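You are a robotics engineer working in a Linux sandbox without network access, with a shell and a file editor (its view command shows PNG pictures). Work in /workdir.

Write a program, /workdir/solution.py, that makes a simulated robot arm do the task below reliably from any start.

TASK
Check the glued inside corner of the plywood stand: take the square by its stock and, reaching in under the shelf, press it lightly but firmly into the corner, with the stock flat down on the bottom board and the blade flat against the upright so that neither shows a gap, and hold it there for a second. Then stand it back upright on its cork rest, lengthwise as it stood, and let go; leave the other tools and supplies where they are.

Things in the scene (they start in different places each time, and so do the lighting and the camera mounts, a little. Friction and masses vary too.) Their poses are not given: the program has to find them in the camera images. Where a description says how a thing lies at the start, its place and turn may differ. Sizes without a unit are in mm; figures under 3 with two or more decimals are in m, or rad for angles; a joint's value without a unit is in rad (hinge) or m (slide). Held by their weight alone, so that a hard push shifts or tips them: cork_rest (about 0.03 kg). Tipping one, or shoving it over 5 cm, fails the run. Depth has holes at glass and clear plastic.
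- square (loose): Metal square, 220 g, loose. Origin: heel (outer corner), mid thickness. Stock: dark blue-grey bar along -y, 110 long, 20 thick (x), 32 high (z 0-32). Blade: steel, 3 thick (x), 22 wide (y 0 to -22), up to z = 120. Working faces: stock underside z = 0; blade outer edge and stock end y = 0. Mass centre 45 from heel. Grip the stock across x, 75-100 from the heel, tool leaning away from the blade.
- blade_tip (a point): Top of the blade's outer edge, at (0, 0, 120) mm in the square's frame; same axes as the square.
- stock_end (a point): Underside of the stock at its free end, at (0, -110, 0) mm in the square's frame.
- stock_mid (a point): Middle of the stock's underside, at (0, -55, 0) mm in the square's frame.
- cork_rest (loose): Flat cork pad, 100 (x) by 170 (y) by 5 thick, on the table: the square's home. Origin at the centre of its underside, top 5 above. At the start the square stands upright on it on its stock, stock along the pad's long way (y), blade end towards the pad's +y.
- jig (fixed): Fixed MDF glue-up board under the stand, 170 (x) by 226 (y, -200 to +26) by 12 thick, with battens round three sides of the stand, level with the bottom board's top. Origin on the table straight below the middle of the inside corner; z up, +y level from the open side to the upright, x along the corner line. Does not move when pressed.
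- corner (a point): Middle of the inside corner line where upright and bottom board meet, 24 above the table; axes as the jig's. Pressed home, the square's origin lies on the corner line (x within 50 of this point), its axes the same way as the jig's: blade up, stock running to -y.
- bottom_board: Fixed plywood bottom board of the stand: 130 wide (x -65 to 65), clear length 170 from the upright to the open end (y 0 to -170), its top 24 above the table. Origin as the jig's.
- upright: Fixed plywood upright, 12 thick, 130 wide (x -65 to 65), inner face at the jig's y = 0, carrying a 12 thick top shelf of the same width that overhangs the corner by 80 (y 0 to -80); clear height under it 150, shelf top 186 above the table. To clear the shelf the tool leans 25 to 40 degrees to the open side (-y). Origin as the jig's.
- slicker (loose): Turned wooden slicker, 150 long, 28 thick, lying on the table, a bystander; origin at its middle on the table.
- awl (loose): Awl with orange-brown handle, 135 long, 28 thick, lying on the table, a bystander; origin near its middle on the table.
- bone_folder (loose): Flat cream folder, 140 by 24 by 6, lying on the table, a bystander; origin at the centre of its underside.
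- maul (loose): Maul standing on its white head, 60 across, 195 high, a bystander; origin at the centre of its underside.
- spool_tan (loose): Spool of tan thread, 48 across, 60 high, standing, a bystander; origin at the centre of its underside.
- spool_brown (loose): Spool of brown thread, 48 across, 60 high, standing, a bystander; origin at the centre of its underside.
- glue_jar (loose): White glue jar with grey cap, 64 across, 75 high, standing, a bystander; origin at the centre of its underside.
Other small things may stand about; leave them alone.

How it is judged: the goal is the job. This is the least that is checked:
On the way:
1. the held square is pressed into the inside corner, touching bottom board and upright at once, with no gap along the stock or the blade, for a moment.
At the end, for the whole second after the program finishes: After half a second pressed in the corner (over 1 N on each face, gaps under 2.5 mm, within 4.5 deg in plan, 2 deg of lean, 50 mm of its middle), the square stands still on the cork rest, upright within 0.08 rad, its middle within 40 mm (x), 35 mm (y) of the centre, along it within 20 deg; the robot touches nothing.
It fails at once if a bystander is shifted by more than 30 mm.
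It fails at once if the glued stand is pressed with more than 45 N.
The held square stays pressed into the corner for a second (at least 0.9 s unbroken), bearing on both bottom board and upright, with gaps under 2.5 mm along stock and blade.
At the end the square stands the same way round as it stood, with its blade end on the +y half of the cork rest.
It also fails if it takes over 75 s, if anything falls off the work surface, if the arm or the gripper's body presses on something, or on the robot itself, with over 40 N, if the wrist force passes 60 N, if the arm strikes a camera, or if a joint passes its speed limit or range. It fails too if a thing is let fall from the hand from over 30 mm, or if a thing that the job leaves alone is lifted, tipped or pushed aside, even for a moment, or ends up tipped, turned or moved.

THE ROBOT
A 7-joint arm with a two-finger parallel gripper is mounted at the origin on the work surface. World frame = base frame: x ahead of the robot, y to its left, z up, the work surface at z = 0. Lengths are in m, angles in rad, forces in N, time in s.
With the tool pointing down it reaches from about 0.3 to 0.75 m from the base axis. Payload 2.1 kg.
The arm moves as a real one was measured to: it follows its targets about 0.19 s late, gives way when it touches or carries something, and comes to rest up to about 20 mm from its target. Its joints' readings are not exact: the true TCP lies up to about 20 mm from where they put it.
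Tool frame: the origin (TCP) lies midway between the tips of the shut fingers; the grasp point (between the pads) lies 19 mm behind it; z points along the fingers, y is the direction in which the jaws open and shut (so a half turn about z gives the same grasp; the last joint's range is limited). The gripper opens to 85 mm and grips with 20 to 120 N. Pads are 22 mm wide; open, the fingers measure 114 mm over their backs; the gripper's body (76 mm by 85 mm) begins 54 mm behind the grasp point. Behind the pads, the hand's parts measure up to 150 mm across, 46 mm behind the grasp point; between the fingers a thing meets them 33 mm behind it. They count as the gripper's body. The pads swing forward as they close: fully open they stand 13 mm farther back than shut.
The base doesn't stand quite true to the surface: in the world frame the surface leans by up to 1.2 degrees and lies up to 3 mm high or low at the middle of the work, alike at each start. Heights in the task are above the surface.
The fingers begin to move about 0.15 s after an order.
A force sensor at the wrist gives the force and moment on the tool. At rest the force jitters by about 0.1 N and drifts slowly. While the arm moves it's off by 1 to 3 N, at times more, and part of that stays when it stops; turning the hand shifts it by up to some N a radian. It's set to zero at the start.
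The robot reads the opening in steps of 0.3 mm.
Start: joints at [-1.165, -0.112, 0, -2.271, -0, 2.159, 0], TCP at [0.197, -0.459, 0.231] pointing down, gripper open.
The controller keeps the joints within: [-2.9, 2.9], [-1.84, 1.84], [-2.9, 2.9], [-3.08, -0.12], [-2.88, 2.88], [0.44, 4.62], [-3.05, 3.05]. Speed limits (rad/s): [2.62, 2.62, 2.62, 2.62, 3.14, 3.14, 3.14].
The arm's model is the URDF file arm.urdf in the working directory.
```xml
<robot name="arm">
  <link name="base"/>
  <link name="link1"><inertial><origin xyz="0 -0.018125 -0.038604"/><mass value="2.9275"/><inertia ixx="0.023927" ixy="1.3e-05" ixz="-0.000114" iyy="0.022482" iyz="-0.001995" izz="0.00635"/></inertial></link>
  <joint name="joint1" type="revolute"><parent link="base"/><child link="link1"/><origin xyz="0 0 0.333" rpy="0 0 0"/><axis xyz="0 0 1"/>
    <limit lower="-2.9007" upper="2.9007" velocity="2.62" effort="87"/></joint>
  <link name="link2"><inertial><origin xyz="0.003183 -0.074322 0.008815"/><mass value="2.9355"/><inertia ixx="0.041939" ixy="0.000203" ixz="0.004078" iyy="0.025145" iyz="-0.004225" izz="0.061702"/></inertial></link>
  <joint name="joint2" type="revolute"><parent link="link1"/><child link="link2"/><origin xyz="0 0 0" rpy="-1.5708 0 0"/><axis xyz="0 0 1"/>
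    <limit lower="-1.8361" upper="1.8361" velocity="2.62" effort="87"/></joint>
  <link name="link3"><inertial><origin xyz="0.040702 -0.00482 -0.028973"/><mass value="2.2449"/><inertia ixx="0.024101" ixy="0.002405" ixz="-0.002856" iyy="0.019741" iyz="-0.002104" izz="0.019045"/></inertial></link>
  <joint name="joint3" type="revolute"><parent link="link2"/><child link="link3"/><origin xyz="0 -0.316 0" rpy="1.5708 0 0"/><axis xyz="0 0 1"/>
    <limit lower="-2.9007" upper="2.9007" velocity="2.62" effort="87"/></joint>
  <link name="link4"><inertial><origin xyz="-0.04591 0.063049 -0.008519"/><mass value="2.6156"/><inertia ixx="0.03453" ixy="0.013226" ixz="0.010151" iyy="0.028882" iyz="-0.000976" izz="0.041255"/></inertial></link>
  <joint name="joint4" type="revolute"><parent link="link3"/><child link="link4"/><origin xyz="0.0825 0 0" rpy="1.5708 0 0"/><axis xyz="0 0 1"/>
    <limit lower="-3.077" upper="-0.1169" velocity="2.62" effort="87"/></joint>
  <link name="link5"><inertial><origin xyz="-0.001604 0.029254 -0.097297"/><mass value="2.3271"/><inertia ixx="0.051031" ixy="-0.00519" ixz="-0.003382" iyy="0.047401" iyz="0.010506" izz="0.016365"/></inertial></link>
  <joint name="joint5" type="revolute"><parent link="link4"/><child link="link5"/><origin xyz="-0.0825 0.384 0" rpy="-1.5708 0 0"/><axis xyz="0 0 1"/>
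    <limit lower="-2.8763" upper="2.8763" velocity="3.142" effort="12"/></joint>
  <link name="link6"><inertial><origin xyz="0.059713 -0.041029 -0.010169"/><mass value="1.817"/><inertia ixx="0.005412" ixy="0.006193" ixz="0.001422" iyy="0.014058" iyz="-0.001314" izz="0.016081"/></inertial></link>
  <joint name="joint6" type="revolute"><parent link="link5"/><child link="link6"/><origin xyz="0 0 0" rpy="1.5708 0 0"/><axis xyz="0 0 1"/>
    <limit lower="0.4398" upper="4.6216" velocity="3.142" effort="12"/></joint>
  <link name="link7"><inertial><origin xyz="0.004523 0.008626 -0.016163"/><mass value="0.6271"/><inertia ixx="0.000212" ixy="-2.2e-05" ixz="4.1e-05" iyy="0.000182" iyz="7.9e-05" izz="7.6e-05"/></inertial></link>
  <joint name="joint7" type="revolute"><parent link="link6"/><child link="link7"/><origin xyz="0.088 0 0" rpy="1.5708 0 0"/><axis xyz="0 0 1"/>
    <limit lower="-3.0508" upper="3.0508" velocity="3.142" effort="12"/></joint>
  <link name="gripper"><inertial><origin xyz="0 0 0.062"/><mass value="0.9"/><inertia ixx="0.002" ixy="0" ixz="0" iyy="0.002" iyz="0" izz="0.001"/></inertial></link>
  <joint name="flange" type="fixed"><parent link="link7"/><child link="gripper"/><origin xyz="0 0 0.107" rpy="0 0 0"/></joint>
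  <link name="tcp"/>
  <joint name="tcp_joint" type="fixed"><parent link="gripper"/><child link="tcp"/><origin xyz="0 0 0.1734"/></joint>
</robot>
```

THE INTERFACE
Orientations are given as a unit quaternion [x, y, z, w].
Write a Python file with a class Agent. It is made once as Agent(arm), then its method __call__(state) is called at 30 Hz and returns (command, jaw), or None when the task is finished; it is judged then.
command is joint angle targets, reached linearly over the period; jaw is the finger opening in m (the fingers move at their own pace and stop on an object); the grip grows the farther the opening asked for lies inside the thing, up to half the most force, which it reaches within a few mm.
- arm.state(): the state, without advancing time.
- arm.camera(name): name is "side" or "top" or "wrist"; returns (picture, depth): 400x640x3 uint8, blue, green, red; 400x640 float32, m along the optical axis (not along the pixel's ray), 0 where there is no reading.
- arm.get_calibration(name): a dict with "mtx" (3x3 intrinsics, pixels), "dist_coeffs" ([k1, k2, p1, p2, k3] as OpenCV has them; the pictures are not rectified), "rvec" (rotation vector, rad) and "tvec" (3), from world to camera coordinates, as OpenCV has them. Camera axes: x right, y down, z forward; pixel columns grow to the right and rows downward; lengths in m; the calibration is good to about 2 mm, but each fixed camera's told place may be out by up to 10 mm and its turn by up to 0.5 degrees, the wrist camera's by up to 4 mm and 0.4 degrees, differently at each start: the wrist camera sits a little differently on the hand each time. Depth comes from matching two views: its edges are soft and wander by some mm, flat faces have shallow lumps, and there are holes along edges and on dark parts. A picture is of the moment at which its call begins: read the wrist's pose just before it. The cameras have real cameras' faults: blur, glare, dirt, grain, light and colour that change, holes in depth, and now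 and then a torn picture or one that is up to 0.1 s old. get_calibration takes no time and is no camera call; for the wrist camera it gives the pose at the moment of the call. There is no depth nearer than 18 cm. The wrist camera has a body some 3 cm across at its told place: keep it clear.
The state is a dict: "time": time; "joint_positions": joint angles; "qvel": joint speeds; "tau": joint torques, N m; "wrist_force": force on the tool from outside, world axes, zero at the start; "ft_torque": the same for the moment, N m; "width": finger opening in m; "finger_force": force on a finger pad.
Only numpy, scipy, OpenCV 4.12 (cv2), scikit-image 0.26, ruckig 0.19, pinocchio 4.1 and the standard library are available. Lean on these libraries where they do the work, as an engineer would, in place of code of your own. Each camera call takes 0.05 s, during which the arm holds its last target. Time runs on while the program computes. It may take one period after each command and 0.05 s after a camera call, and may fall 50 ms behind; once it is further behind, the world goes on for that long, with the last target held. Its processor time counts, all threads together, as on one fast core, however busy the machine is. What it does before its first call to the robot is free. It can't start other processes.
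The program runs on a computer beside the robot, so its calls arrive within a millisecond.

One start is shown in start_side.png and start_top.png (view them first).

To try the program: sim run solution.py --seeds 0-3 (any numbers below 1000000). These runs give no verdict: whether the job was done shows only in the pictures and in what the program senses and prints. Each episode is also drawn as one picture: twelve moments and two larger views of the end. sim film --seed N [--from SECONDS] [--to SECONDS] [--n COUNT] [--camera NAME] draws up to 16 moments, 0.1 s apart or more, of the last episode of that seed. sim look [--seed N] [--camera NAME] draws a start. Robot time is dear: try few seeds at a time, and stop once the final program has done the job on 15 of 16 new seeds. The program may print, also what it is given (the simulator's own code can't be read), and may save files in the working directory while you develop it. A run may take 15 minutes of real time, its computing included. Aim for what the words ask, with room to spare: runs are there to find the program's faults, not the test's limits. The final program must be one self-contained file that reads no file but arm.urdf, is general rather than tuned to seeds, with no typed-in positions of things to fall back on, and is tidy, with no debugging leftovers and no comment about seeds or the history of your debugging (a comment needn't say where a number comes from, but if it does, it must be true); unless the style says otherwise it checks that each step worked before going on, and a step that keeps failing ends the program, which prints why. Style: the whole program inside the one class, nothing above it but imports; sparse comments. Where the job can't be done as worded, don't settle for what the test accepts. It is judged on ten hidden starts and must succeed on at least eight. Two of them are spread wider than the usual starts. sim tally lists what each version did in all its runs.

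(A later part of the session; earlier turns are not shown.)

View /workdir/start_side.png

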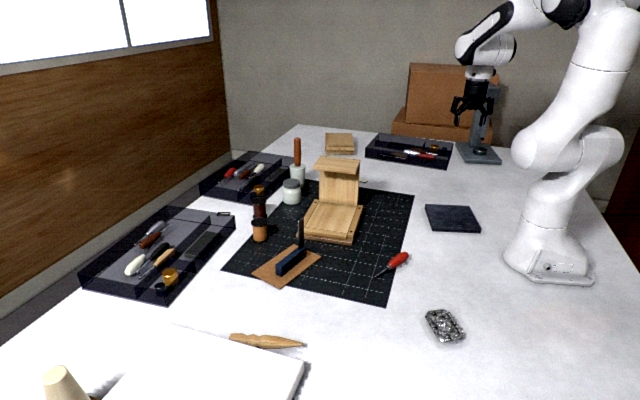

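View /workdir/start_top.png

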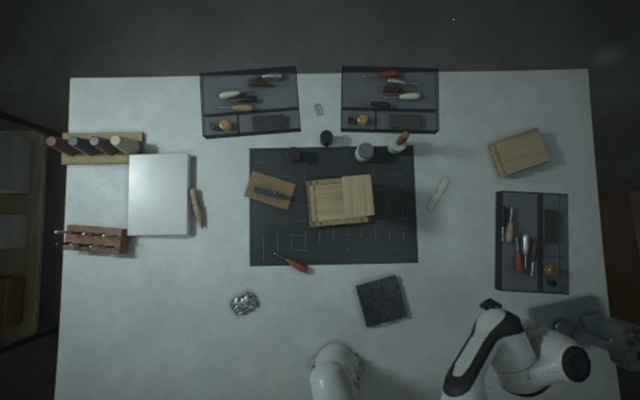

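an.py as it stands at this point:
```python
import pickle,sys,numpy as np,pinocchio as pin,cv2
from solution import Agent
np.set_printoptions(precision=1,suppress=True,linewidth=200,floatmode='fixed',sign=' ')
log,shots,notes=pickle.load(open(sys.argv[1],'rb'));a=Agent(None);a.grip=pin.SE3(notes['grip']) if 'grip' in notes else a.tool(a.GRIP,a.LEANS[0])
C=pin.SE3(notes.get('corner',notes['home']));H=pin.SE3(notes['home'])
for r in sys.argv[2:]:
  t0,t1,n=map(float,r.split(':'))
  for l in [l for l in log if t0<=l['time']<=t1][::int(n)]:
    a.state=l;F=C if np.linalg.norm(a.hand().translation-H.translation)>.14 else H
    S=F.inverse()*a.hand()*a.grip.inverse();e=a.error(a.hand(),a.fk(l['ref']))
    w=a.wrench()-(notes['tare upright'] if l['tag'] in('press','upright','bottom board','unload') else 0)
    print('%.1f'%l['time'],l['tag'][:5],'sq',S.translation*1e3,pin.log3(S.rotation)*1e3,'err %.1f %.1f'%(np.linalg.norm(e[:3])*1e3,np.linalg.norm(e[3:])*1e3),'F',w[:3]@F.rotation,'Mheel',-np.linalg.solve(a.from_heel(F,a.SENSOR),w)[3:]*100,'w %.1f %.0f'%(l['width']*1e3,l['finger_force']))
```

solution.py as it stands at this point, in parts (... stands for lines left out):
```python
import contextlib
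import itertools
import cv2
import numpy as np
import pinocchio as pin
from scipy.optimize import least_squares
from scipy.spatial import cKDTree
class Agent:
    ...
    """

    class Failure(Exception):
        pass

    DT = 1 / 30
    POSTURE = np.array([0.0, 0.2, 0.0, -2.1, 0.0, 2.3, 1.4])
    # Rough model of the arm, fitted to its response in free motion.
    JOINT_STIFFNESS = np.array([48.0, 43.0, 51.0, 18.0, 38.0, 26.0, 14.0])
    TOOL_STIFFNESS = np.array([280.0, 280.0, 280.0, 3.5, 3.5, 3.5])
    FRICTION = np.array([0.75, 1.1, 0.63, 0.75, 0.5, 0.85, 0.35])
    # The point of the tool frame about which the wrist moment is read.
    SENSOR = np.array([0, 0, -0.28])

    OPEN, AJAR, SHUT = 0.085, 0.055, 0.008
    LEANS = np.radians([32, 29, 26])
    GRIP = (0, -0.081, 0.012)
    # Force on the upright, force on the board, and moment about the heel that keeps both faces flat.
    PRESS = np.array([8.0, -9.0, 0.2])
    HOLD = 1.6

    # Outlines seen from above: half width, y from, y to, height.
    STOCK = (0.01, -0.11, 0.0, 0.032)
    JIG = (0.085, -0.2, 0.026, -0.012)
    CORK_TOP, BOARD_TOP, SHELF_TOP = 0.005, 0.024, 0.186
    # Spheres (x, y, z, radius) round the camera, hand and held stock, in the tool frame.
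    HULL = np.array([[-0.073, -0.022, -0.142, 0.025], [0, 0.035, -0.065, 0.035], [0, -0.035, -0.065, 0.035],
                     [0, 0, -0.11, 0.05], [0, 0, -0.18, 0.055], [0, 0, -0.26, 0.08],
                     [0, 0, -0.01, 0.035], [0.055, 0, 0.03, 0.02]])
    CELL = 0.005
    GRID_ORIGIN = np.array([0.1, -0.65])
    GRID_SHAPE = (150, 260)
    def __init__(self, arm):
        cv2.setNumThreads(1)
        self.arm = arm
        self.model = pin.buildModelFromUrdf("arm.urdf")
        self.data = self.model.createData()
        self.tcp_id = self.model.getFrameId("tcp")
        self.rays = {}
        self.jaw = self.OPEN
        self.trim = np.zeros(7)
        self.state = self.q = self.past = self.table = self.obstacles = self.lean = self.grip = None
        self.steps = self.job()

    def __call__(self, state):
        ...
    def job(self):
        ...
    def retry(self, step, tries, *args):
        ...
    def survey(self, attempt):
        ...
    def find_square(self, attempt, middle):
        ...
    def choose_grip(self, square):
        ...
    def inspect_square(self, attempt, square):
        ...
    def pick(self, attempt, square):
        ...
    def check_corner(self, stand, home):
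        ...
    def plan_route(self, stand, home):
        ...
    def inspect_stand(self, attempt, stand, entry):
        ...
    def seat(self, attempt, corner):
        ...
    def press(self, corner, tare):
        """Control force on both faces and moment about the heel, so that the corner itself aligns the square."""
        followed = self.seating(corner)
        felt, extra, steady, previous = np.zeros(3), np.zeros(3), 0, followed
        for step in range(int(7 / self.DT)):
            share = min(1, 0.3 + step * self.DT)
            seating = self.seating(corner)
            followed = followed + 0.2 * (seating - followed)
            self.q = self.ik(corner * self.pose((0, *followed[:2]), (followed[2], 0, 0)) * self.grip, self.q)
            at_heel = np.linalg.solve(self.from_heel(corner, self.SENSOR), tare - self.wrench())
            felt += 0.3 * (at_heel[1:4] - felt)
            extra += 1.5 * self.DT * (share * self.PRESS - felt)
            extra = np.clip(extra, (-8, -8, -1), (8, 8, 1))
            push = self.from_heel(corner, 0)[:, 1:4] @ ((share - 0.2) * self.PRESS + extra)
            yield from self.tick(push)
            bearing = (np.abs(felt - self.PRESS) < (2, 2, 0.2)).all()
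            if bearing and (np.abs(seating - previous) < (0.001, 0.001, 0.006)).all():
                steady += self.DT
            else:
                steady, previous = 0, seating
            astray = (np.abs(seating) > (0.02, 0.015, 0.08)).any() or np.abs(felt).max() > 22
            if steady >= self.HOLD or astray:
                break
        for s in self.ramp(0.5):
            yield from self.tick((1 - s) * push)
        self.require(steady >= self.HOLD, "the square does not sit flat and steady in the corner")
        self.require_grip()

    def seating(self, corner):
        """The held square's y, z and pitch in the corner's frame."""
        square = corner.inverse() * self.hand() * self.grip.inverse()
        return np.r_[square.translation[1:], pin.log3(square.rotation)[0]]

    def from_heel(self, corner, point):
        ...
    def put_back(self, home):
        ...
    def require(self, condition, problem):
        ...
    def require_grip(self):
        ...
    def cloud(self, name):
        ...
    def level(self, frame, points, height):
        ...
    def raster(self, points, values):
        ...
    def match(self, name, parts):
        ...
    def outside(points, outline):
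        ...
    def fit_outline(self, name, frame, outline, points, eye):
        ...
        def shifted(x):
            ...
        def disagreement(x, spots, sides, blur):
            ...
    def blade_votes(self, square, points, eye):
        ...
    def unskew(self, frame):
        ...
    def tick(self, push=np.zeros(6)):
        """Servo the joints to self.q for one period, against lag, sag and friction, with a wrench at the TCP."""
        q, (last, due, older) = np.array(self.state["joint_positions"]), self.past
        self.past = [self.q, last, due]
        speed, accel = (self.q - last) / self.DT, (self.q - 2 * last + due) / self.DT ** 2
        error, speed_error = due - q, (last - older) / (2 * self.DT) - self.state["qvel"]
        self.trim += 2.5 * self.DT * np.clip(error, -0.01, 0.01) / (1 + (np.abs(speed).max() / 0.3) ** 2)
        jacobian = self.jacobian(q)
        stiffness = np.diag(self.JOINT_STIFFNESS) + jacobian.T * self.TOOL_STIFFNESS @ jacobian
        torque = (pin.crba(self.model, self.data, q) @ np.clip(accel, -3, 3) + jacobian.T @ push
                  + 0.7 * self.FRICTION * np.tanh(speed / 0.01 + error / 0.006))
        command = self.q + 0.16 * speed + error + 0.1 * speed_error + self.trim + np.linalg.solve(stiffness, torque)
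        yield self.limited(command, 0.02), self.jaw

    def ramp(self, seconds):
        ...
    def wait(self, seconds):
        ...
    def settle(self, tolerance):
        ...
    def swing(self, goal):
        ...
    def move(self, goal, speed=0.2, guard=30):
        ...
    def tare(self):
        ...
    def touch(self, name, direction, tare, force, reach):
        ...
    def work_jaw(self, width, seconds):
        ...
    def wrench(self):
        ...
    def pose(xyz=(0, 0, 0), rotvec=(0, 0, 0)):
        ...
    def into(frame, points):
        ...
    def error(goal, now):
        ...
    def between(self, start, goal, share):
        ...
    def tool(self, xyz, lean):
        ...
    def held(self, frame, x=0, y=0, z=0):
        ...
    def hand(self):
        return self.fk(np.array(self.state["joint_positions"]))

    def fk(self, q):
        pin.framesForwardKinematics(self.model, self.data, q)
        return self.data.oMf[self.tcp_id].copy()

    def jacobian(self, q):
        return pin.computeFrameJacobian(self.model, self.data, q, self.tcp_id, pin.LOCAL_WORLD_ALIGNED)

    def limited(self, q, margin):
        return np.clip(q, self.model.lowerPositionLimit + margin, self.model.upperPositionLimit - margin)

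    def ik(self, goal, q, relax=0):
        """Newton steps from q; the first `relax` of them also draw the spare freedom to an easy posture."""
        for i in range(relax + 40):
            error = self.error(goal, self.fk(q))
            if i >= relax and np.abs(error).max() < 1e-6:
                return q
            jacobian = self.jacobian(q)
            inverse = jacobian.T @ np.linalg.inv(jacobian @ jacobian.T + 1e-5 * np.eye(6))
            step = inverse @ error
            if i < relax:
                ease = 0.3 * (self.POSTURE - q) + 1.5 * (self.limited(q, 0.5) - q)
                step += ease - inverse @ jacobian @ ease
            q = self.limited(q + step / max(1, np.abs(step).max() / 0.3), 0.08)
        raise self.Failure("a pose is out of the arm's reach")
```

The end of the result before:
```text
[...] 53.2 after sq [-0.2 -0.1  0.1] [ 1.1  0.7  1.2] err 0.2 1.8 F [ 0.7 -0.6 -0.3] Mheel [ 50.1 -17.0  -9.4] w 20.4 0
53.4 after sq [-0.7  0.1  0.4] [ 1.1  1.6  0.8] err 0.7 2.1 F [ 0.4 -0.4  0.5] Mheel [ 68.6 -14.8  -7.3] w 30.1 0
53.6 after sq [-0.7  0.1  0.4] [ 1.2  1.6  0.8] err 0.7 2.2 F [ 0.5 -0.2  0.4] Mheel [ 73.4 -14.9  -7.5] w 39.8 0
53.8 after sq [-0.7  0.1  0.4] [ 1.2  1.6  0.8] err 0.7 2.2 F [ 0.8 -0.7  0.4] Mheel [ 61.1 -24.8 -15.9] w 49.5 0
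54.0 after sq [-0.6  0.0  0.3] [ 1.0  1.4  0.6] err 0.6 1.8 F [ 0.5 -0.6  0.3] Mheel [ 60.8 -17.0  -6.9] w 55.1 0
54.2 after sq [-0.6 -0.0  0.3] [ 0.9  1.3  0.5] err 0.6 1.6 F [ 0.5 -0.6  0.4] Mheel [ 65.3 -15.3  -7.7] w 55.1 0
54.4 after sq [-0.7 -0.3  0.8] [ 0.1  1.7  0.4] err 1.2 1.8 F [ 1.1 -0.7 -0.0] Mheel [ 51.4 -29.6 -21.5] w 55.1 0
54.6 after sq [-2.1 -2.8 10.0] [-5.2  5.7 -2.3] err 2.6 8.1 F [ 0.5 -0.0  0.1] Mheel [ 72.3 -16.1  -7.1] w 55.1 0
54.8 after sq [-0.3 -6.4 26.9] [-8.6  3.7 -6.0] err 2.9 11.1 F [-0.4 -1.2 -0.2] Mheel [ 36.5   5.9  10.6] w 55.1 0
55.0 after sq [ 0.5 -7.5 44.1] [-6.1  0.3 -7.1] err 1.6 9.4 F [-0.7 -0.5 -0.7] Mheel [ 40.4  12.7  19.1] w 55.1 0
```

```bash
cd /workdir; cat > id3.py <<'E'
import pickle,glob,numpy as np,pinocchio as pin
from solution import Agent
np.set_printoptions(precision=2,suppress=True,linewidth=200)
a=Agent(None)
for f in ['data/r_38183.pkl','data/r_50401.pkl']:
  log=pickle.load(open(f,'rb'))[0]
  g=lambda k:np.array([l[k] for l in log])
  t,q,v,tau,cmd=map(g,['time','joint_positions','qvel','tau','cmd'])
  c=np.array([np.interp(t-.05,t+1/30,cmd[:,j]) for j in range(7)]).T;e=c-q
  for L in [0,.1,.1734,.28]:
    A=[];b=[]
    for i in range(2,len(t),2):
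        if abs(v[i]).max()>.1: continue
        J=a.jacobian(q[i]).copy();J[:3]+=pin.skew(L*a.fk(q[i]).rotation[:,2])@J[3:]
        Y=pin.computeJointTorqueRegressor(a.model,a.data,q[i],0*q[i],0*q[i]).copy()
        A.append(np.c_[np.diag(e[i]),J[:3].T@J[:3]@e[i],J[3:].T@J[3:]@e[i],-np.diag(v[i]),-J[:3].T@J[:3]@v[i],-J[3:].T@J[3:]@v[i],np.eye(7),Y[:,-10:-6]]);b.append(tau[i]-pin.computeGeneralizedGravity(a.model,a.data,q[i]))
    A=np.vstack(A);b=np.concatenate(b);w=np.linalg.lstsq(A,b,rcond=1e-6)[0];print(L,(A@w-b).std().round(3),(A@w-b).reshape(-1,7).std(0),w[:18])
E
OMP_NUM_THREADS=1 python3 id3.py; cat > pv.py <<'E'
import pickle,sys,numpy as np,cv2
out=[]
for f in sys.argv[1:]:
    log,shots,notes=pickle.load(open(f,'rb'));row=[]
    for k in [k for k in notes if isinstance(k,int)][1:3]:
        n,s,c,(im,z)=shots[k];T,(h,lo,hi,zz)=notes[k];im=im.copy();im[z==0]//=2
        P=np.array([[-h,lo,zz],[h,lo,zz],[h,hi,zz],[-h,hi,zz]])@T[:3,:3].T+T[:3,3]
        cv2.polylines(im,[cv2.projectPoints(P,*[np.array(c[x]) for x in('rvec','tvec','mtx','dist_coeffs')])[0].round().astype('i4')],True,(0,255,0));row.append(im)
    row.append(shots[notes['pressed']][3][0]);out.append(np.hstack(row))
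cv2.imwrite('m.png',np.vstack(out))
E
python3 pv.py data/r_{40745,38183,8787,50401}.pkl
```

View /workdir/m.png

```text
0 0.276 [0.43 0.34 0.32 0.22 0.11 0.24 0.07] [ 53.42  57.07  46.04  21.04  34.21  22.02  18.48 310.76   4.37   4.51  16.26   3.76   4.01   5.98   3.32   3.54  24.1   -3.65]
0.1 0.224 [0.36 0.31 0.27 0.15 0.07 0.14 0.04] [ 46.56  42.38  46.44  21.89  34.2   23.97  12.73 360.04  11.66   3.69  12.04   4.57   4.06   4.68   2.68   2.28  34.69  -2.03]
0.1734 0.213 [0.35 0.31 0.26 0.15 0.05 0.08 0.04] [ 44.08  30.06  45.35  24.06  33.23  22.96   8.83 388.62  16.53   3.56   7.55   4.53   4.21   3.14   1.39   1.38  41.9   -0.51]
0.28 0.258 [0.41 0.34 0.31 0.21 0.1  0.17 0.05] [ 46.24  12.57  41.52  29.7   30.11  16.83   4.84 407.06  21.37   4.97  -0.     3.59   4.64   0.04  -1.95   0.36  47.95   1.83]
0 0.223 [0.28 0.26 0.27 0.25 0.12 0.2  0.1 ] [ 52.39  51.8   59.51  20.92  35.03  24.85  15.82 298.     1.86  10.98  13.61   9.81   2.45   3.31   2.81  -0.04  22.85  -1.39]
0.1 0.161 [0.16 0.26 0.18 0.16 0.09 0.12 0.05] [ 43.9   39.12  50.27  21.89  35.36  24.98  11.95 356.31  10.22   7.05  10.1    6.61   4.38   3.79   2.27   0.92  34.83   0.33]
0.1734 0.149 [0.13 0.28 0.16 0.14 0.09 0.08 0.04] [ 39.29  28.41  43.45  23.62  34.19  22.16   8.99 389.32  16.49   4.51   6.72   4.09   5.26   3.63   1.02   1.55  41.13   2.08]
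0.28 0.216 [0.24 0.33 0.2  0.23 0.14 0.19 0.07] [ 37.68  14.07  35.92  27.58  30.02  12.92   5.6  404.41  23.49   2.53   1.77   0.86   4.83   1.91  -2.25   2.15  42.7    4.71]
```

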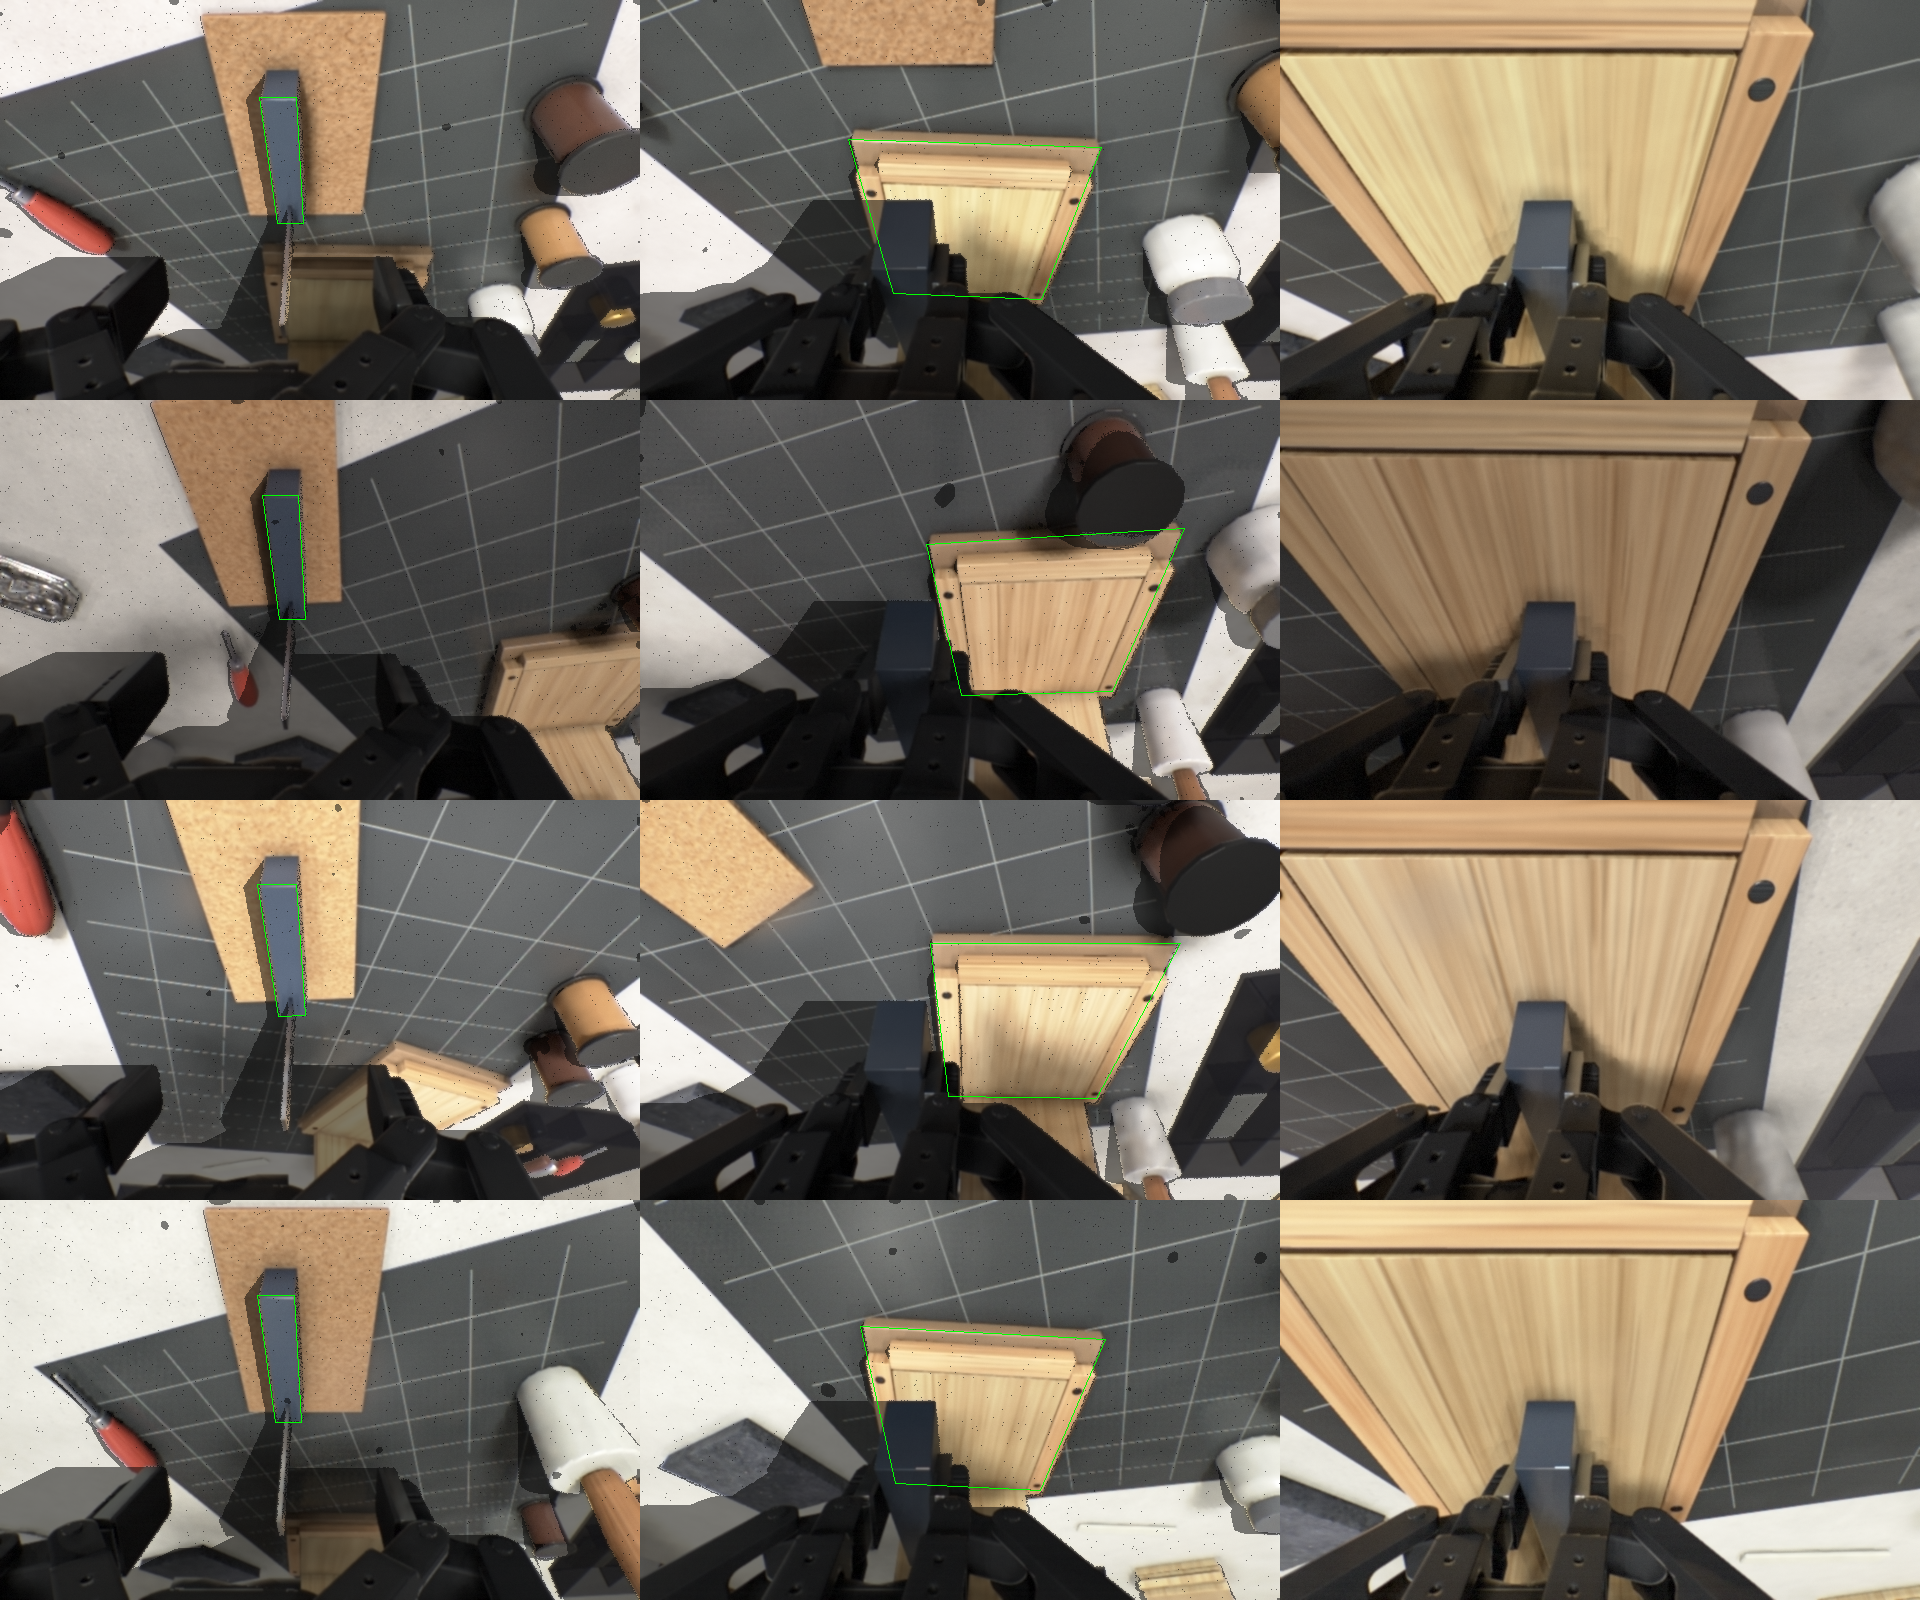

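```bash
cd /workdir; python3 - <<'E'
s=open('solution.py').read()
s=s.replace("fitted to its response in free motion","fitted to its logged torques and motion")
s=s.replace("[48.0, 43.0, 51.0, 18.0, 38.0, 26.0, 14.0]","[42.0, 29.0, 44.0, 24.0, 34.0, 23.0, 9.0]")
s=s.replace("TOOL_STIFFNESS = np.array([280.0, 280.0, 280.0, 3.5, 3.5, 3.5])","FLANGE_STIFFNESS = np.array([390.0, 390.0, 390.0, 16.0, 16.0, 16.0])").replace("TOOL_STIFFNESS","FLANGE_STIFFNESS")
s=s.replace("""        jacobian = self.jacobian(q)
        stiffness""","""        jacobian = self.jacobian(q, self.flange_id)
        stiffness""").replace("jacobian = self.jacobian(q)\n","jacobian = self.jacobian(q, self.tcp_id)\n")
s=s.replace("""def jacobian(self, q):
        return pin.computeFrameJacobian(self.model, self.data, q, self.tcp_id,""","""def jacobian(self, q, frame_id):
        return pin.computeFrameJacobian(self.model, self.data, q, frame_id,""")
s=s.replace("""        self.rays = {}
""","""        self.flange_id = self.model.getFrameId("gripper")
        self.rays = {}
""").replace("with a wrench at the TCP","with a wrench at the flange")
s=s.replace("""    # The point of the tool frame about which the wrist moment is read.
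""","""    # In the tool frame: the flange, and the point about which the wrist moment is read.
    FLANGE = np.array([0, 0, -0.1734])
""")
s=s.replace("""    # Force on the upright, force on the board, and moment about the heel that keeps both faces flat.
    PRESS = np.array([8.0, -9.0, 0.2])
""","""    # Force along the corner, on the upright and on the board, and moment about the heel.
    PRESS = np.array([0.0, 10.0, -10.0, 0.0])
    # Bearing on the blade's tip or the stock's end alone gives a larger moment than this allows.
    PRESS_SLACK = np.array([4.0, 2.0, 2.0, 0.35])
""")
i=s.index("        felt, extra, steady");j=s.index("        for s in self.ramp(0.5):")
s=s[:i]+'''        felt, extra, steady, previous = 0.3 * self.PRESS, np.zeros(4), 0, followed
        for step in range(int(7 / self.DT)):
            share = min(1, 0.3 + step * self.DT)
            seating = self.seating(corner)
            followed = followed + 0.2 * (seating - followed)
            self.q = self.ik(corner * self.pose(followed[:3], (followed[3], 0, 0)) * self.grip, self.q)
            at_heel = np.linalg.solve(self.from_heel(corner, self.SENSOR), tare - self.wrench())
            felt += 0.2 * (at_heel[:4] - felt)
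            extra += self.DT * (share * self.PRESS - felt) * (1, 1, 1, 2)
            extra = np.clip(extra, (-4, -8, -8, -1.5), (4, 8, 8, 1.5))
            push = self.from_heel(corner, self.FLANGE)[:, :4] @ ((share - 0.3) * self.PRESS + extra)
            yield from self.tick(push)
            bearing = (np.abs(felt - self.PRESS) < self.PRESS_SLACK).all()
            if bearing and (np.abs(seating - previous) < (0.002, 0.001, 0.001, 0.005)).all():
                steady += self.DT
            else:
                steady, previous = 0, seating
            astray = (np.abs(seating) > (0.02, 0.02, 0.015, 0.08)).any() or np.abs(felt).max() > 22
            if steady >= self.HOLD or astray:
                break
'''+s[j:]
s=s.replace("The held square's y, z and pitch","The held square's place and pitch").replace("square.translation[1:], pin","square.translation, pin")
open('solution.py','w').write(s)
E
cat solution.py wrap.py > cal.py; cat >> cal.py <<'E'
    def seat(s,attempt,c):
        for a in (.035,-.035,0):
            try: yield from super().seat(0,c*s.pose((0,0,.003*(a>0)),(a,0,0)))
            except s.Failure as e: print(e)
E
sim run cal.py --seeds 5; python3 an.py data/r_38183.pkl 21:48:8
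```

```text
seed 5: ran (66.53 s, 1.16 s of it while the program computed)
  peaks (forces smoothed over 0.04 s; joint_speed as a share of its limit): {'wrist_N': 14.67, 'joint_speed': 0.4}
  printed:
    6.2 stock [447.5 224.2  14.3] yaw 156.5 n [-45.6 -10.1] moved [  1.2 -13.7  -0.1  -5.2  -1.1 113.7]
    votes 687 votes -957 8.3 stock [446.5 225.3   8.4] yaw 156.5 n [-44.  -14.3] moved [-1.3  1.  -0.  -0.  -0.   0.2]
    13.8 route (0.1, 0.07, 0) width 0.01887 58.57390522956848
    17.4 jig [ 647.9 -148.3   30. ] yaw 171.2 n [-36.8  -5.3] moved [ 33.1  -2.7   1.2  -4.   -0.6 109. ]
    22.1 touch bottom board 4.2
    24.0 touch upright 16.5
    31.0 seated [  0.1   4.1  -0.9 -28.5]
    the square does not sit flat and steady in the corner
    34.6 touch bottom board 5.5
    36.0 touch upright 11.0
    38.8 seated [ 0.3  3.2 -1.4  1.3]
    42.6 touch bottom board 4.4
    44.4 touch upright 15.0
    51.4 seated [ -0.8   3.5  -0.4 -21.4]
    the square does not sit flat and steady in the corner
    60.8 touch cork rest 10.0
    64.9 stock [446.2 225.6   8.4] yaw 155.8 n [-43.8 -14.9] moved [  4.   -0.2   0.2   0.5   0.2 -10.8]
    Done: the square sat flat in the corner and is back on its rest.
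    /workdir/data/r_38183.pkl
seed 5 drawn, picture: /workdir/pics/film_20_5.png
1 run
21.0  sq [  0.0 -13.0   9.8] [36.6 -0.3  0.7] err 0.7 1.8 F [-0.4 -0.3 -2.2] Mheel [ 53.3   2.5   8.2] w 18.9 59
21.3  sq [  0.0 -13.0   9.8] [36.6 -0.3  0.7] err 0.8 1.8 F [-0.7 -0.3 -2.4] Mheel [ 49.5   8.1  18.2] w 18.9 59
21.6 botto sq [  0.0 -13.0   9.8] [36.6 -0.3  0.7] err 0.7 1.8 F [ 0.1 -0.2  0.1] Mheel [ 3.5 -2.3 -0.5] w 18.9 59
21.8 botto sq [ -0.3 -12.7   6.8] [35.6 -0.2  2.5] err 0.6 2.6 F [-0.8 -0.6 -0.0] Mheel [-7.4 18.6 17.5] w 18.9 59
22.1 uprig sq [ -0.4 -12.5   5.5] [35.4 -0.4  2.6] err 0.5 2.7 F [-0.2 -0.6  2.5] Mheel [ 22.7  10.1   6.5] w 18.9 59
22.4 uprig sq [-0.8 -9.6  6.0] [36.2  1.1 -1.0] err 0.9 1.9 F [ 0.1 -0.4  0.1] Mheel [-2.8 -2.8 -4.0] w 18.9 59
22.6 uprig sq [-1.2 -7.0  5.6] [35.2  1.7 -2.3] err 1.5 2.9 F [ 0.1 -0.2  0.4] Mheel [10.0  0.9 -0.4] w 18.9 59
22.9 uprig sq [-1.8 -3.8  5.6] [35.7  2.0 -1.9] err 2.0 2.9 F [-0.0 -0.9  1.3] Mheel [ 8.8  3.7  1.4] w 18.9 59
23.2 uprig sq [-1.1 -0.8  5.4] [34.2  1.3 -2.5] err 1.5 3.0 F [ 0.5 -0.5  1.1] Mheel [ 11.0 -11.5 -12.5] w 18.9 59
23.4 uprig sq [-0.3  2.4  5.2] [32.7  0.4 -3.5] err 1.1 4.2 F [-0.4 -0.4  1.2] Mheel [ 17.4   9.1   7.4] w 18.9 59
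23.7 uprig sq [-0.3  3.7  5.0] [30.8  1.1 -1.9] err 2.7 4.8 F [-0.1 -2.7  1.1] Mheel [ 6.0  1.9  6.9] w 18.9 59
24.0 press sq [-0.3  3.9  5.0] [27.9  2.2 -0.1] err 0.6 7.4 F [ 0.5 -5.8  1.7] Mheel [13.5 -1.1  5.0] w 18.9 59
24.2 press sq [-0.4  3.7  4.4] [ 23.8   1.9   1.5] err 0.3 3.1 F [ 0.1 -3.1  0.5] Mheel [ 1.0 -0.8  6.2] w 18.9 59
24.5 press sq [-0.2  3.9  4.1] [ 23.5   1.6   0.9] err 0.3 1.9 F [ 0.4 -6.2  4.4] Mheel [ 35.7   2.0   1.2] w 18.9 59
24.8 press sq [-0.1  4.2  4.0] [ 23.2   1.2   0.4] err 0.3 1.3 F [ 0.6 -9.7  8.5] Mheel [ 64.2   8.4   3.4] w 18.9 60
25.0 press sq [ 0.0  4.2  3.9] [ 23.0   1.1   0.1] err 0.1 1.2 F [  0.6 -10.4  10.6] Mheel [ 85.5  13.4   2.6] w 18.9 60
25.3 press sq [ 0.2  4.2  3.7] [22.3  1.1 -0.8] err 0.1 1.5 F [  0.1 -10.5  12.1] Mheel [101.5   9.5  -0.4] w 18.9 61
25.6 press sq [ 0.3  4.3  3.5] [20.3  0.8 -1.9] err 0.0 2.6 F [ -1.1 -10.2  11.2] Mheel [ 90.8  16.2  15.1] w 18.9 61
25.8 press sq [ 0.2  4.2  2.9] [14.0 -0.8 -2.4] err 0.2 5.1 F [ 0.8 -9.5 11.6] Mheel [ 90.0  14.1   3.1] w 18.9 61
26.1 press sq [ 0.2  4.1  2.4] [ 8.6 -0.3 -1.9] err 0.2 4.2 F [ 0.4 -9.9 10.5] Mheel [ 58.0   6.6   8.5] w 18.9 60
26.4 press sq [ 0.2  4.1  2.3] [ 7.8 -0.4 -2.0] err 0.2 2.3 F [  0.1 -10.3  10.3] Mheel [ 42.1  12.4  11.7] w 18.9 60
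26.6 press sq [ 0.2  4.2  2.4] [ 7.8 -0.3 -2.1] err 0.2 2.1 F [  0.1 -10.0  10.5] Mheel [ 53.5  12.4  11.7] w 18.9 60
26.9 press sq [ 0.2  4.1  2.3] [ 7.8 -0.4 -2.0] err 0.2 2.1 F [  0.2 -10.1  10.5] Mheel [ 54.0   9.0  10.7] w 18.9 60
27.2 press sq [ 0.3  4.1  2.3] [ 7.8 -0.3 -2.1] err 0.2 2.1 F [-0.1 -9.8 10.1] Mheel [ 54.0   8.6  12.0] w 18.9 60
27.4 press sq [ 0.3  4.1  2.3] [ 7.8 -0.4 -2.1] err 0.2 2.1 F [ -0.9 -10.1   9.8] Mheel [ 42.6  20.2  28.2] w 18.9 60
27.7 press sq [ 0.3  4.1  2.3] [ 7.8 -0.4 -2.1] err 0.2 2.1 F [ -0.8 -10.0   9.4] Mheel [ 39.8  13.8  21.6] w 18.9 60
28.0 press sq [ 0.2  4.2  2.4] [ 7.7 -0.2 -2.0] err 0.2 2.1 F [-0.7 -9.8  9.6] Mheel [ 43.3  12.1  18.4] w 18.9 60
28.2 press sq [ 0.2  4.1  2.3] [ 7.4 -0.0 -1.9] err 0.2 1.9 F [ -0.8 -10.0   9.6] Mheel [ 39.9  17.0  23.9] w 18.9 60
28.5 press sq [ 0.2  4.1  2.3] [ 7.2  0.1 -1.8] err 0.2 1.9 F [ -0.6 -10.1   9.6] Mheel [ 41.1  14.1  21.7] w 18.9 60
28.8 press sq [ 0.2  4.1  2.3] [ 7.0  0.1 -1.6] err 0.2 1.6 F [ -0.4 -10.2   9.5] Mheel [ 40.3   9.6  20.5] w 18.9 60
29.0 press sq [ 0.2  4.1  2.3] [ 6.9  0.1 -1.4] err 0.1 1.4 F [ -0.4 -10.4   9.7] Mheel [ 38.5  10.4  21.7] w 18.9 60
29.3 press sq [ 0.2  4.1  2.3] [ 6.9  0.1 -1.2] err 0.1 1.3 F [ -0.5 -10.4   9.5] Mheel [ 34.4  11.8  24.8] w 18.9 60
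29.6 press sq [ 0.2  4.1  2.2] [ 6.8  0.0 -1.2] err 0.1 1.2 F [ -0.4 -10.2   9.9] Mheel [ 45.0   9.8  24.1] w 18.9 60
29.8 press sq [ 0.2  4.1  2.2] [ 6.7  0.0 -1.0] err 0.1 1.0 F [ -0.2 -10.2   9.6] Mheel [ 42.7   8.4  22.5] w 18.9 60
30.1 press sq [ 0.2  4.2  2.2] [ 6.7 -0.0 -1.0] err 0.1 1.0 F [ -0.3 -10.5   9.8] Mheel [ 37.2  10.9  25.9] w 18.9 60
30.4 press sq [ 0.2  4.1  2.2] [ 6.6  0.0 -0.8] err 0.1 0.8 F [ -0.3 -10.3   9.7] Mheel [ 43.2   7.8  26.0] w 18.9 60
30.6 press sq [ 0.1  4.1  2.2] [ 6.6  0.0 -0.8] err 0.1 0.8 F [ -0.3 -10.4   9.5] Mheel [ 33.5  11.2  26.8] w 18.9 60
30.9 press sq [ 0.1  4.1  2.2] [ 6.5  0.0 -0.7] err 0.1 0.7 F [ -0.4 -10.2   9.8] Mheel [ 45.5  13.1  30.1] w 18.9 60
31.3 unloa sq [ 0.1  4.1  2.3] [ 6.3  0.2 -0.5] err 0.1 0.6 F [ -0.3 -10.1   9.1] Mheel [ 37.3  12.4  29.6] w 18.9 60
31.5 unloa sq [-0.3  3.7  2.5] [ 7.7 -0.0  2.7] err 0.6 2.9 F [ 1.3 -3.7  4.3] Mheel [ 24.4   4.2  14.4] w 18.9 59
31.8 unloa sq [-0.6  3.4  2.7] [ 8.7 -0.0  4.4] err 0.4 4.5 F [ 0.6 -0.6  0.4] Mheel [-1.5 -0.7  0.8] w 18.9 59
32.1 unloa sq [ 1.9 -2.1  4.2] [19.3 -8.1 12.9] err 3.7 15.3 F [ 0.5  0.4 -0.4] Mheel [ 3.1 -8.4 -8.3] w 18.9 59
32.3 unloa sq [  2.2 -11.4  10.1] [32.8 -6.9 11.2] err 3.1 13.2 F [-0.2 -0.8  0.2] Mheel [-8.2  7.6  7.5] w 18.9 59
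32.6 unloa sq [  2.2 -10.5   8.3] [35.7 -6.7  8.4] err 3.6 11.3 F [ 0.1 -0.2 -0.2] Mheel [-1.4  1.3  0.2] w 18.9 59
32.9 unloa sq [-2.6 -9.3  7.0] [-9.8  1.3  3.5] err 3.7 9.3 F [-1.2  0.1 -1.0] Mheel [-15.8  24.3  24.3] w 18.9 59
33.1 unloa sq [  0.2 -10.1   7.5] [-32.1  -1.1   1.5] err 1.6 3.4 F [ 0.4  0.2 -0.7] Mheel [-17.0  -4.7  -4.5] w 18.9 59
33.4 unloa sq [ -0.1 -11.1   8.0] [-30.8  -0.5   3.7] err 0.6 5.6 F [ 0.2  0.7 -0.1] Mheel [ 7.5 -3.8 -2.9] w 18.9 59
33.7 unloa sq [  0.0 -11.2   7.9] [-31.6  -0.4   2.6] err 0.6 4.3 F [ 0.0 -0.0 -0.4] Mheel [-12.2   2.1   0.5] w 18.9 59
33.9 botto sq [  0.2 -11.3   7.6] [-32.3  -0.6   1.9] err 1.0 3.4 F [-0.1  0.4  0.1] Mheel [ 2.3  4.9  3.5] w 18.9 59
34.2 botto sq [  0.8 -11.4   4.0] [-32.7  -2.6   2.7] err 1.2 4.4 F [-0.1  0.0  0.3] Mheel [ 1.2 -1.4  2.3] w 18.9 59
34.5 botto sq [  1.3 -11.3   2.5] [-32.6  -3.8   2.6] err 2.6 5.2 F [ 0.1 -0.2  1.9] Mheel [-10.8   7.1   4.5] w 18.9 59
34.7 uprig sq [  1.0 -11.0   2.4] [-32.8  -1.7   0.7] err 1.1 2.8 F [ 0.2 -1.0  2.9] Mheel [-6.2  6.6  1.3] w 18.9 59
35.0 uprig sq [-0.1 -7.9  2.5] [-34.6   1.7  -3.2] err 0.7 3.7 F [-0.1 -0.9  2.3] Mheel [-12.3   8.1   4.2] w 18.9 59
35.3 uprig sq [-0.8 -5.1  2.5] [-35.0   3.0  -4.4] err 1.5 5.3 F [-0.4 -0.4  2.7] Mheel [  8.6  16.1  12.5] w 18.9 59
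35.5 uprig sq [-1.1 -2.2  2.3] [-34.7   2.5  -3.5] err 1.9 4.3 F [-0.1 -1.1  3.3] Mheel [-7.4  9.0  3.4] w 18.9 59
35.8 uprig sq [-1.3 -0.6  1.9] [-36.6   2.8  -1.3] err 3.0 3.5 F [-0.2 -3.2  3.1] Mheel [-43.7   0.7   0.9] w 18.9 59
36.1 press sq [-1.3 -0.3  1.6] [-39.2   3.4   1.1] err 0.2 3.7 F [-0.2 -6.8  3.6] Mheel [-78.2  12.8   8.8] w 18.9 59
36.3 press sq [-1.6 -1.0  1.7] [-41.0   3.3   1.1] err 0.2 3.6 F [-0.3 -3.8  4.6] Mheel [-39.5   7.6   5.8] w 18.9 59
36.6 press sq [-1.3 -0.3  1.2] [-40.5   2.4   0.3] err 0.7 2.4 F [-1.1 -6.5  6.8] Mheel [-54.5  19.1   8.6] w 18.9 59
36.9 press sq [ 0.5  3.0 -1.9] [-37.7  -2.4  -3.1] err 3.6 4.5 F [-1.3 -7.7  8.7] Mheel [-46.0  20.0  23.2] w 18.9 59
37.1 press sq [ 0.4  3.2 -1.7] [-36.9  -2.5  -2.3] err 0.6 3.5 F [ -0.3 -11.2  10.4] Mheel [-41.0  11.8  18.6] w 18.9 60
37.4 press sq [ 0.4  3.2 -1.7] [-36.3  -2.7  -1.4] err 0.2 3.1 F [ -0.4 -10.9  10.7] Mheel [-26.2  13.8  23.7] w 18.9 60
37.7 press sq [ 0.3  3.1 -1.7] [-35.8  -2.9  -0.7] err 0.1 3.0 F [ -0.3 -10.6  10.6] Mheel [-26.9  11.6  25.6] w 18.9 60
37.9 press sq [ 0.3  3.1 -1.6] [-35.4  -3.0  -0.2] err 0.1 3.0 F [ -0.3 -10.3  10.4] Mheel [-26.0  14.4  30.7] w 18.9 60
38.2 press sq [ 0.2  3.1 -1.6] [-34.9  -3.1   0.5] err 0.0 3.1 F [ 0.0 -9.9 10.9] Mheel [-9.3 10.3 29.7] w 18.9 60
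38.5 press sq [ 0.2  3.1 -1.5] [-34.4  -3.2   1.0] err 0.0 3.3 F [-0.1 -9.8 10.5] Mheel [-13.2   8.2  27.8] w 18.9 60
38.7 press sq [ 0.3  3.1 -1.5] [-33.8  -3.3   1.5] err 0.1 3.7 F [-0.2 -9.7 10.1] Mheel [-10.5   6.6  25.1] w 18.9 60
39.1 unloa sq [ 0.2  3.0 -1.5] [-33.7  -3.2   1.9] err 0.1 3.7 F [-0.0 -8.9  9.8] Mheel [-14.2   9.1  26.3] w 18.9 60
39.4 unloa sq [-0.0  2.6 -1.2] [-34.0  -2.5   2.4] err 0.6 3.4 F [ 1.0 -3.3  3.7] Mheel [-48.3  -2.9   4.0] w 18.9 59
39.6 out sq [-0.2  2.1 -0.9] [-34.4  -1.2   2.2] err 0.4 2.5 F [-0.0 -1.7 -0.3] Mheel [  6.0   5.9  11.0] w 18.9 59
39.9 out sq [-1.1 -3.9  0.9] [-36.8   4.2   5.1] err 3.0 6.9 F [-0.5 -0.6 -2.7] Mheel [ 27.8   4.1  12.4] w 18.9 59
40.2 out sq [ -0.3 -11.1   6.3] [-37.5   4.8   5.9] err 0.8 8.0 F [-0.6 -0.9 -2.4] Mheel [ 26.3  10.5  15.8] w 18.9 59
40.4 out sq [  0.3 -10.8   6.8] [-36.0   3.1   4.2] err 1.3 6.7 F [-0.4 -0.2 -2.1] Mheel [ 50.8   2.3   8.7] w 18.9 59
40.7 out sq [  2.4 -13.5   5.9] [-13.7   0.7  -0.5] err 2.8 8.3 F [-0.5 -1.3 -2.5] Mheel [ 20.6   5.1  14.4] w 18.9 59
41.0 out sq [  1.3 -12.4   5.4] [-3.7  1.4 -2.8] err 1.7 4.9 F [-0.6  0.0 -2.1] Mheel [ 58.2   6.8  15.3] w 18.9 59
41.2 out sq [  0.8 -12.4   5.8] [-4.0  2.3 -2.9] err 1.1 5.4 F [-0.3 -0.3 -2.3] Mheel [ 48.9   0.1   6.3] w 18.9 59
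41.5 out sq [  0.8 -12.4   5.8] [-4.0  2.4 -2.9] err 1.1 5.4 F [-0.2 -0.5 -2.3] Mheel [43.8 -2.6  6.3] w 18.9 59
41.8 out sq [  0.5 -12.3   6.3] [-3.0  2.4 -2.6] err 0.6 4.7 F [-0.5 -0.6 -2.2] Mheel [ 42.6   4.1  12.2] w 18.9 59
42.0 botto sq [  0.5 -12.1   6.2] [-2.2  2.0 -2.1] err 0.7 3.7 F [-0.1  0.4  0.1] Mheel [ 9.3  2.6  0.7] w 18.9 59
42.3 botto sq [  0.9 -11.7   2.9] [ 0.8 -1.6 -1.3] err 0.9 2.2 F [ 0.5  0.1 -0.3] Mheel [-6.1 -9.5 -9.4] w 18.9 59
42.6 uprig sq [  0.6 -11.7   2.3] [ 1.5 -1.8 -0.8] err 0.6 2.5 F [ 1.0 -0.1  3.3] Mheel [ 38.7  -4.2 -15.1] w 18.9 59
42.8 uprig sq [ 0.2 -9.1  2.7] [ 3.5 -1.4 -2.1] err 0.5 4.3 F [ 0.4  0.2 -0.1] Mheel [ 3.7 -9.4 -9.9] w 18.9 59
43.1 uprig sq [-0.6 -6.6  2.8] [ 2.9  0.5 -4.1] err 1.0 5.1 F [ 0.2 -0.3 -0.3] Mheel [-13.2  -4.4  -3.5] w 18.9 59
43.4 uprig sq [-1.5 -3.9  2.3] [ 1.9  0.9 -2.5] err 1.9 3.2 F [ 0.1 -0.6  1.6] Mheel [14.9  1.4 -0.9] w 18.9 59
43.6 uprig sq [-1.4 -0.8  2.3] [ 1.6  1.2 -1.4] err 1.7 2.5 F [-0.2 -0.2  1.3] Mheel [ 19.1   4.1   4.2] w 18.9 59
43.9 uprig sq [-1.0  2.9  2.2] [ 0.8  0.8 -1.3] err 1.1 1.7 F [ 0.1 -1.5  1.8] Mheel [17.4 -1.1  1.5] w 18.9 59
44.2 uprig sq [-1.1  3.0  1.9] [-2.2  2.4  0.6] err 3.5 3.3 F [-0.0 -3.6  1.5] Mheel [ 2.1  5.9  8.9] w 18.9 59
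44.4 press sq [-1.2  3.3  1.7] [-5.1  3.7  2.7] err 0.3 4.6 F [ 0.2 -6.6  1.9] Mheel [  4.3   2.9  12.4] w 18.9 59
44.7 press sq [-1.5  3.0  1.3] [-7.2  3.2  3.2] err 0.2 4.6 F [ 0.2 -3.5  2.4] Mheel [ 20.3   2.6   6.5] w 18.9 59
45.0 press sq [-1.4  3.3  1.2] [-7.3  2.9  2.5] err 0.4 3.9 F [ 0.4 -6.8  5.9] Mheel [ 39.2   8.4   1.5] w 18.9 60
45.2 press sq [-1.0  3.6  0.8] [-9.2  2.1  0.7] err 0.4 2.6 F [ -0.7 -10.0  10.4] Mheel [ 80.1  14.5  12.6] w 18.9 60
45.5 press sq [-0.9  3.6  0.7] [-10.4   1.7  -0.1] err 0.2 2.0 F [ -1.2 -10.1  11.1] Mheel [ 85.9  20.7  18.1] w 18.9 60
45.8 press sq [-0.8  3.5  0.4] [-12.6   0.8  -0.5] err 0.0 1.8 F [-0.3 -9.8 11.5] Mheel [ 84.1  11.4   7.4] w 18.9 60
46.0 press sq [-0.8  3.5  0.1] [-16.5  -0.0  -1.3] err 0.1 3.2 F [-0.1 -9.7 11.5] Mheel [ 80.5  16.9   9.6] w 18.9 60
46.3 press sq [-0.8  3.5 -0.2] [-19.7  -0.8  -1.6] err 0.1 3.0 F [ 0.9 -9.3 11.2] Mheel [76.7  8.0 -0.4] w 18.9 60
46.6 press sq [-0.9  3.5 -0.2] [-20.0  -0.8  -1.7] err 0.2 1.9 F [ 0.9 -9.5 11.1] Mheel [ 72.3  13.7   4.7] w 18.9 60
46.8 press sq [-0.9  3.5 -0.2] [-20.0  -0.8  -1.6] err 0.2 1.8 F [ 0.8 -9.6 10.9] Mheel [ 65.0  17.4   5.5] w 18.9 60
47.1 press sq [-0.8  3.5 -0.3] [-20.0  -0.8  -1.6] err 0.1 1.8 F [ 0.9 -9.5 10.7] Mheel [ 63.7  12.0   1.9] w 18.9 60
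47.4 press sq [-0.8  3.5 -0.2] [-20.0  -0.8  -1.7] err 0.1 1.8 F [ 1.0 -9.5 10.8] Mheel [69.1 10.7 -1.5] w 18.9 60
47.6 press sq [-0.8  3.5 -0.2] [-20.0  -0.8  -1.7] err 0.2 1.9 F [ 0.9 -9.6 10.6] Mheel [ 66.9  12.9   2.8] w 18.9 60
47.9 press sq [-0.8  3.5 -0.2] [-20.0  -0.8  -1.7] err 0.1 1.9 F [ 0.4 -9.9 10.2] Mheel [ 57.5   9.6   6.5] w 18.9 60
```

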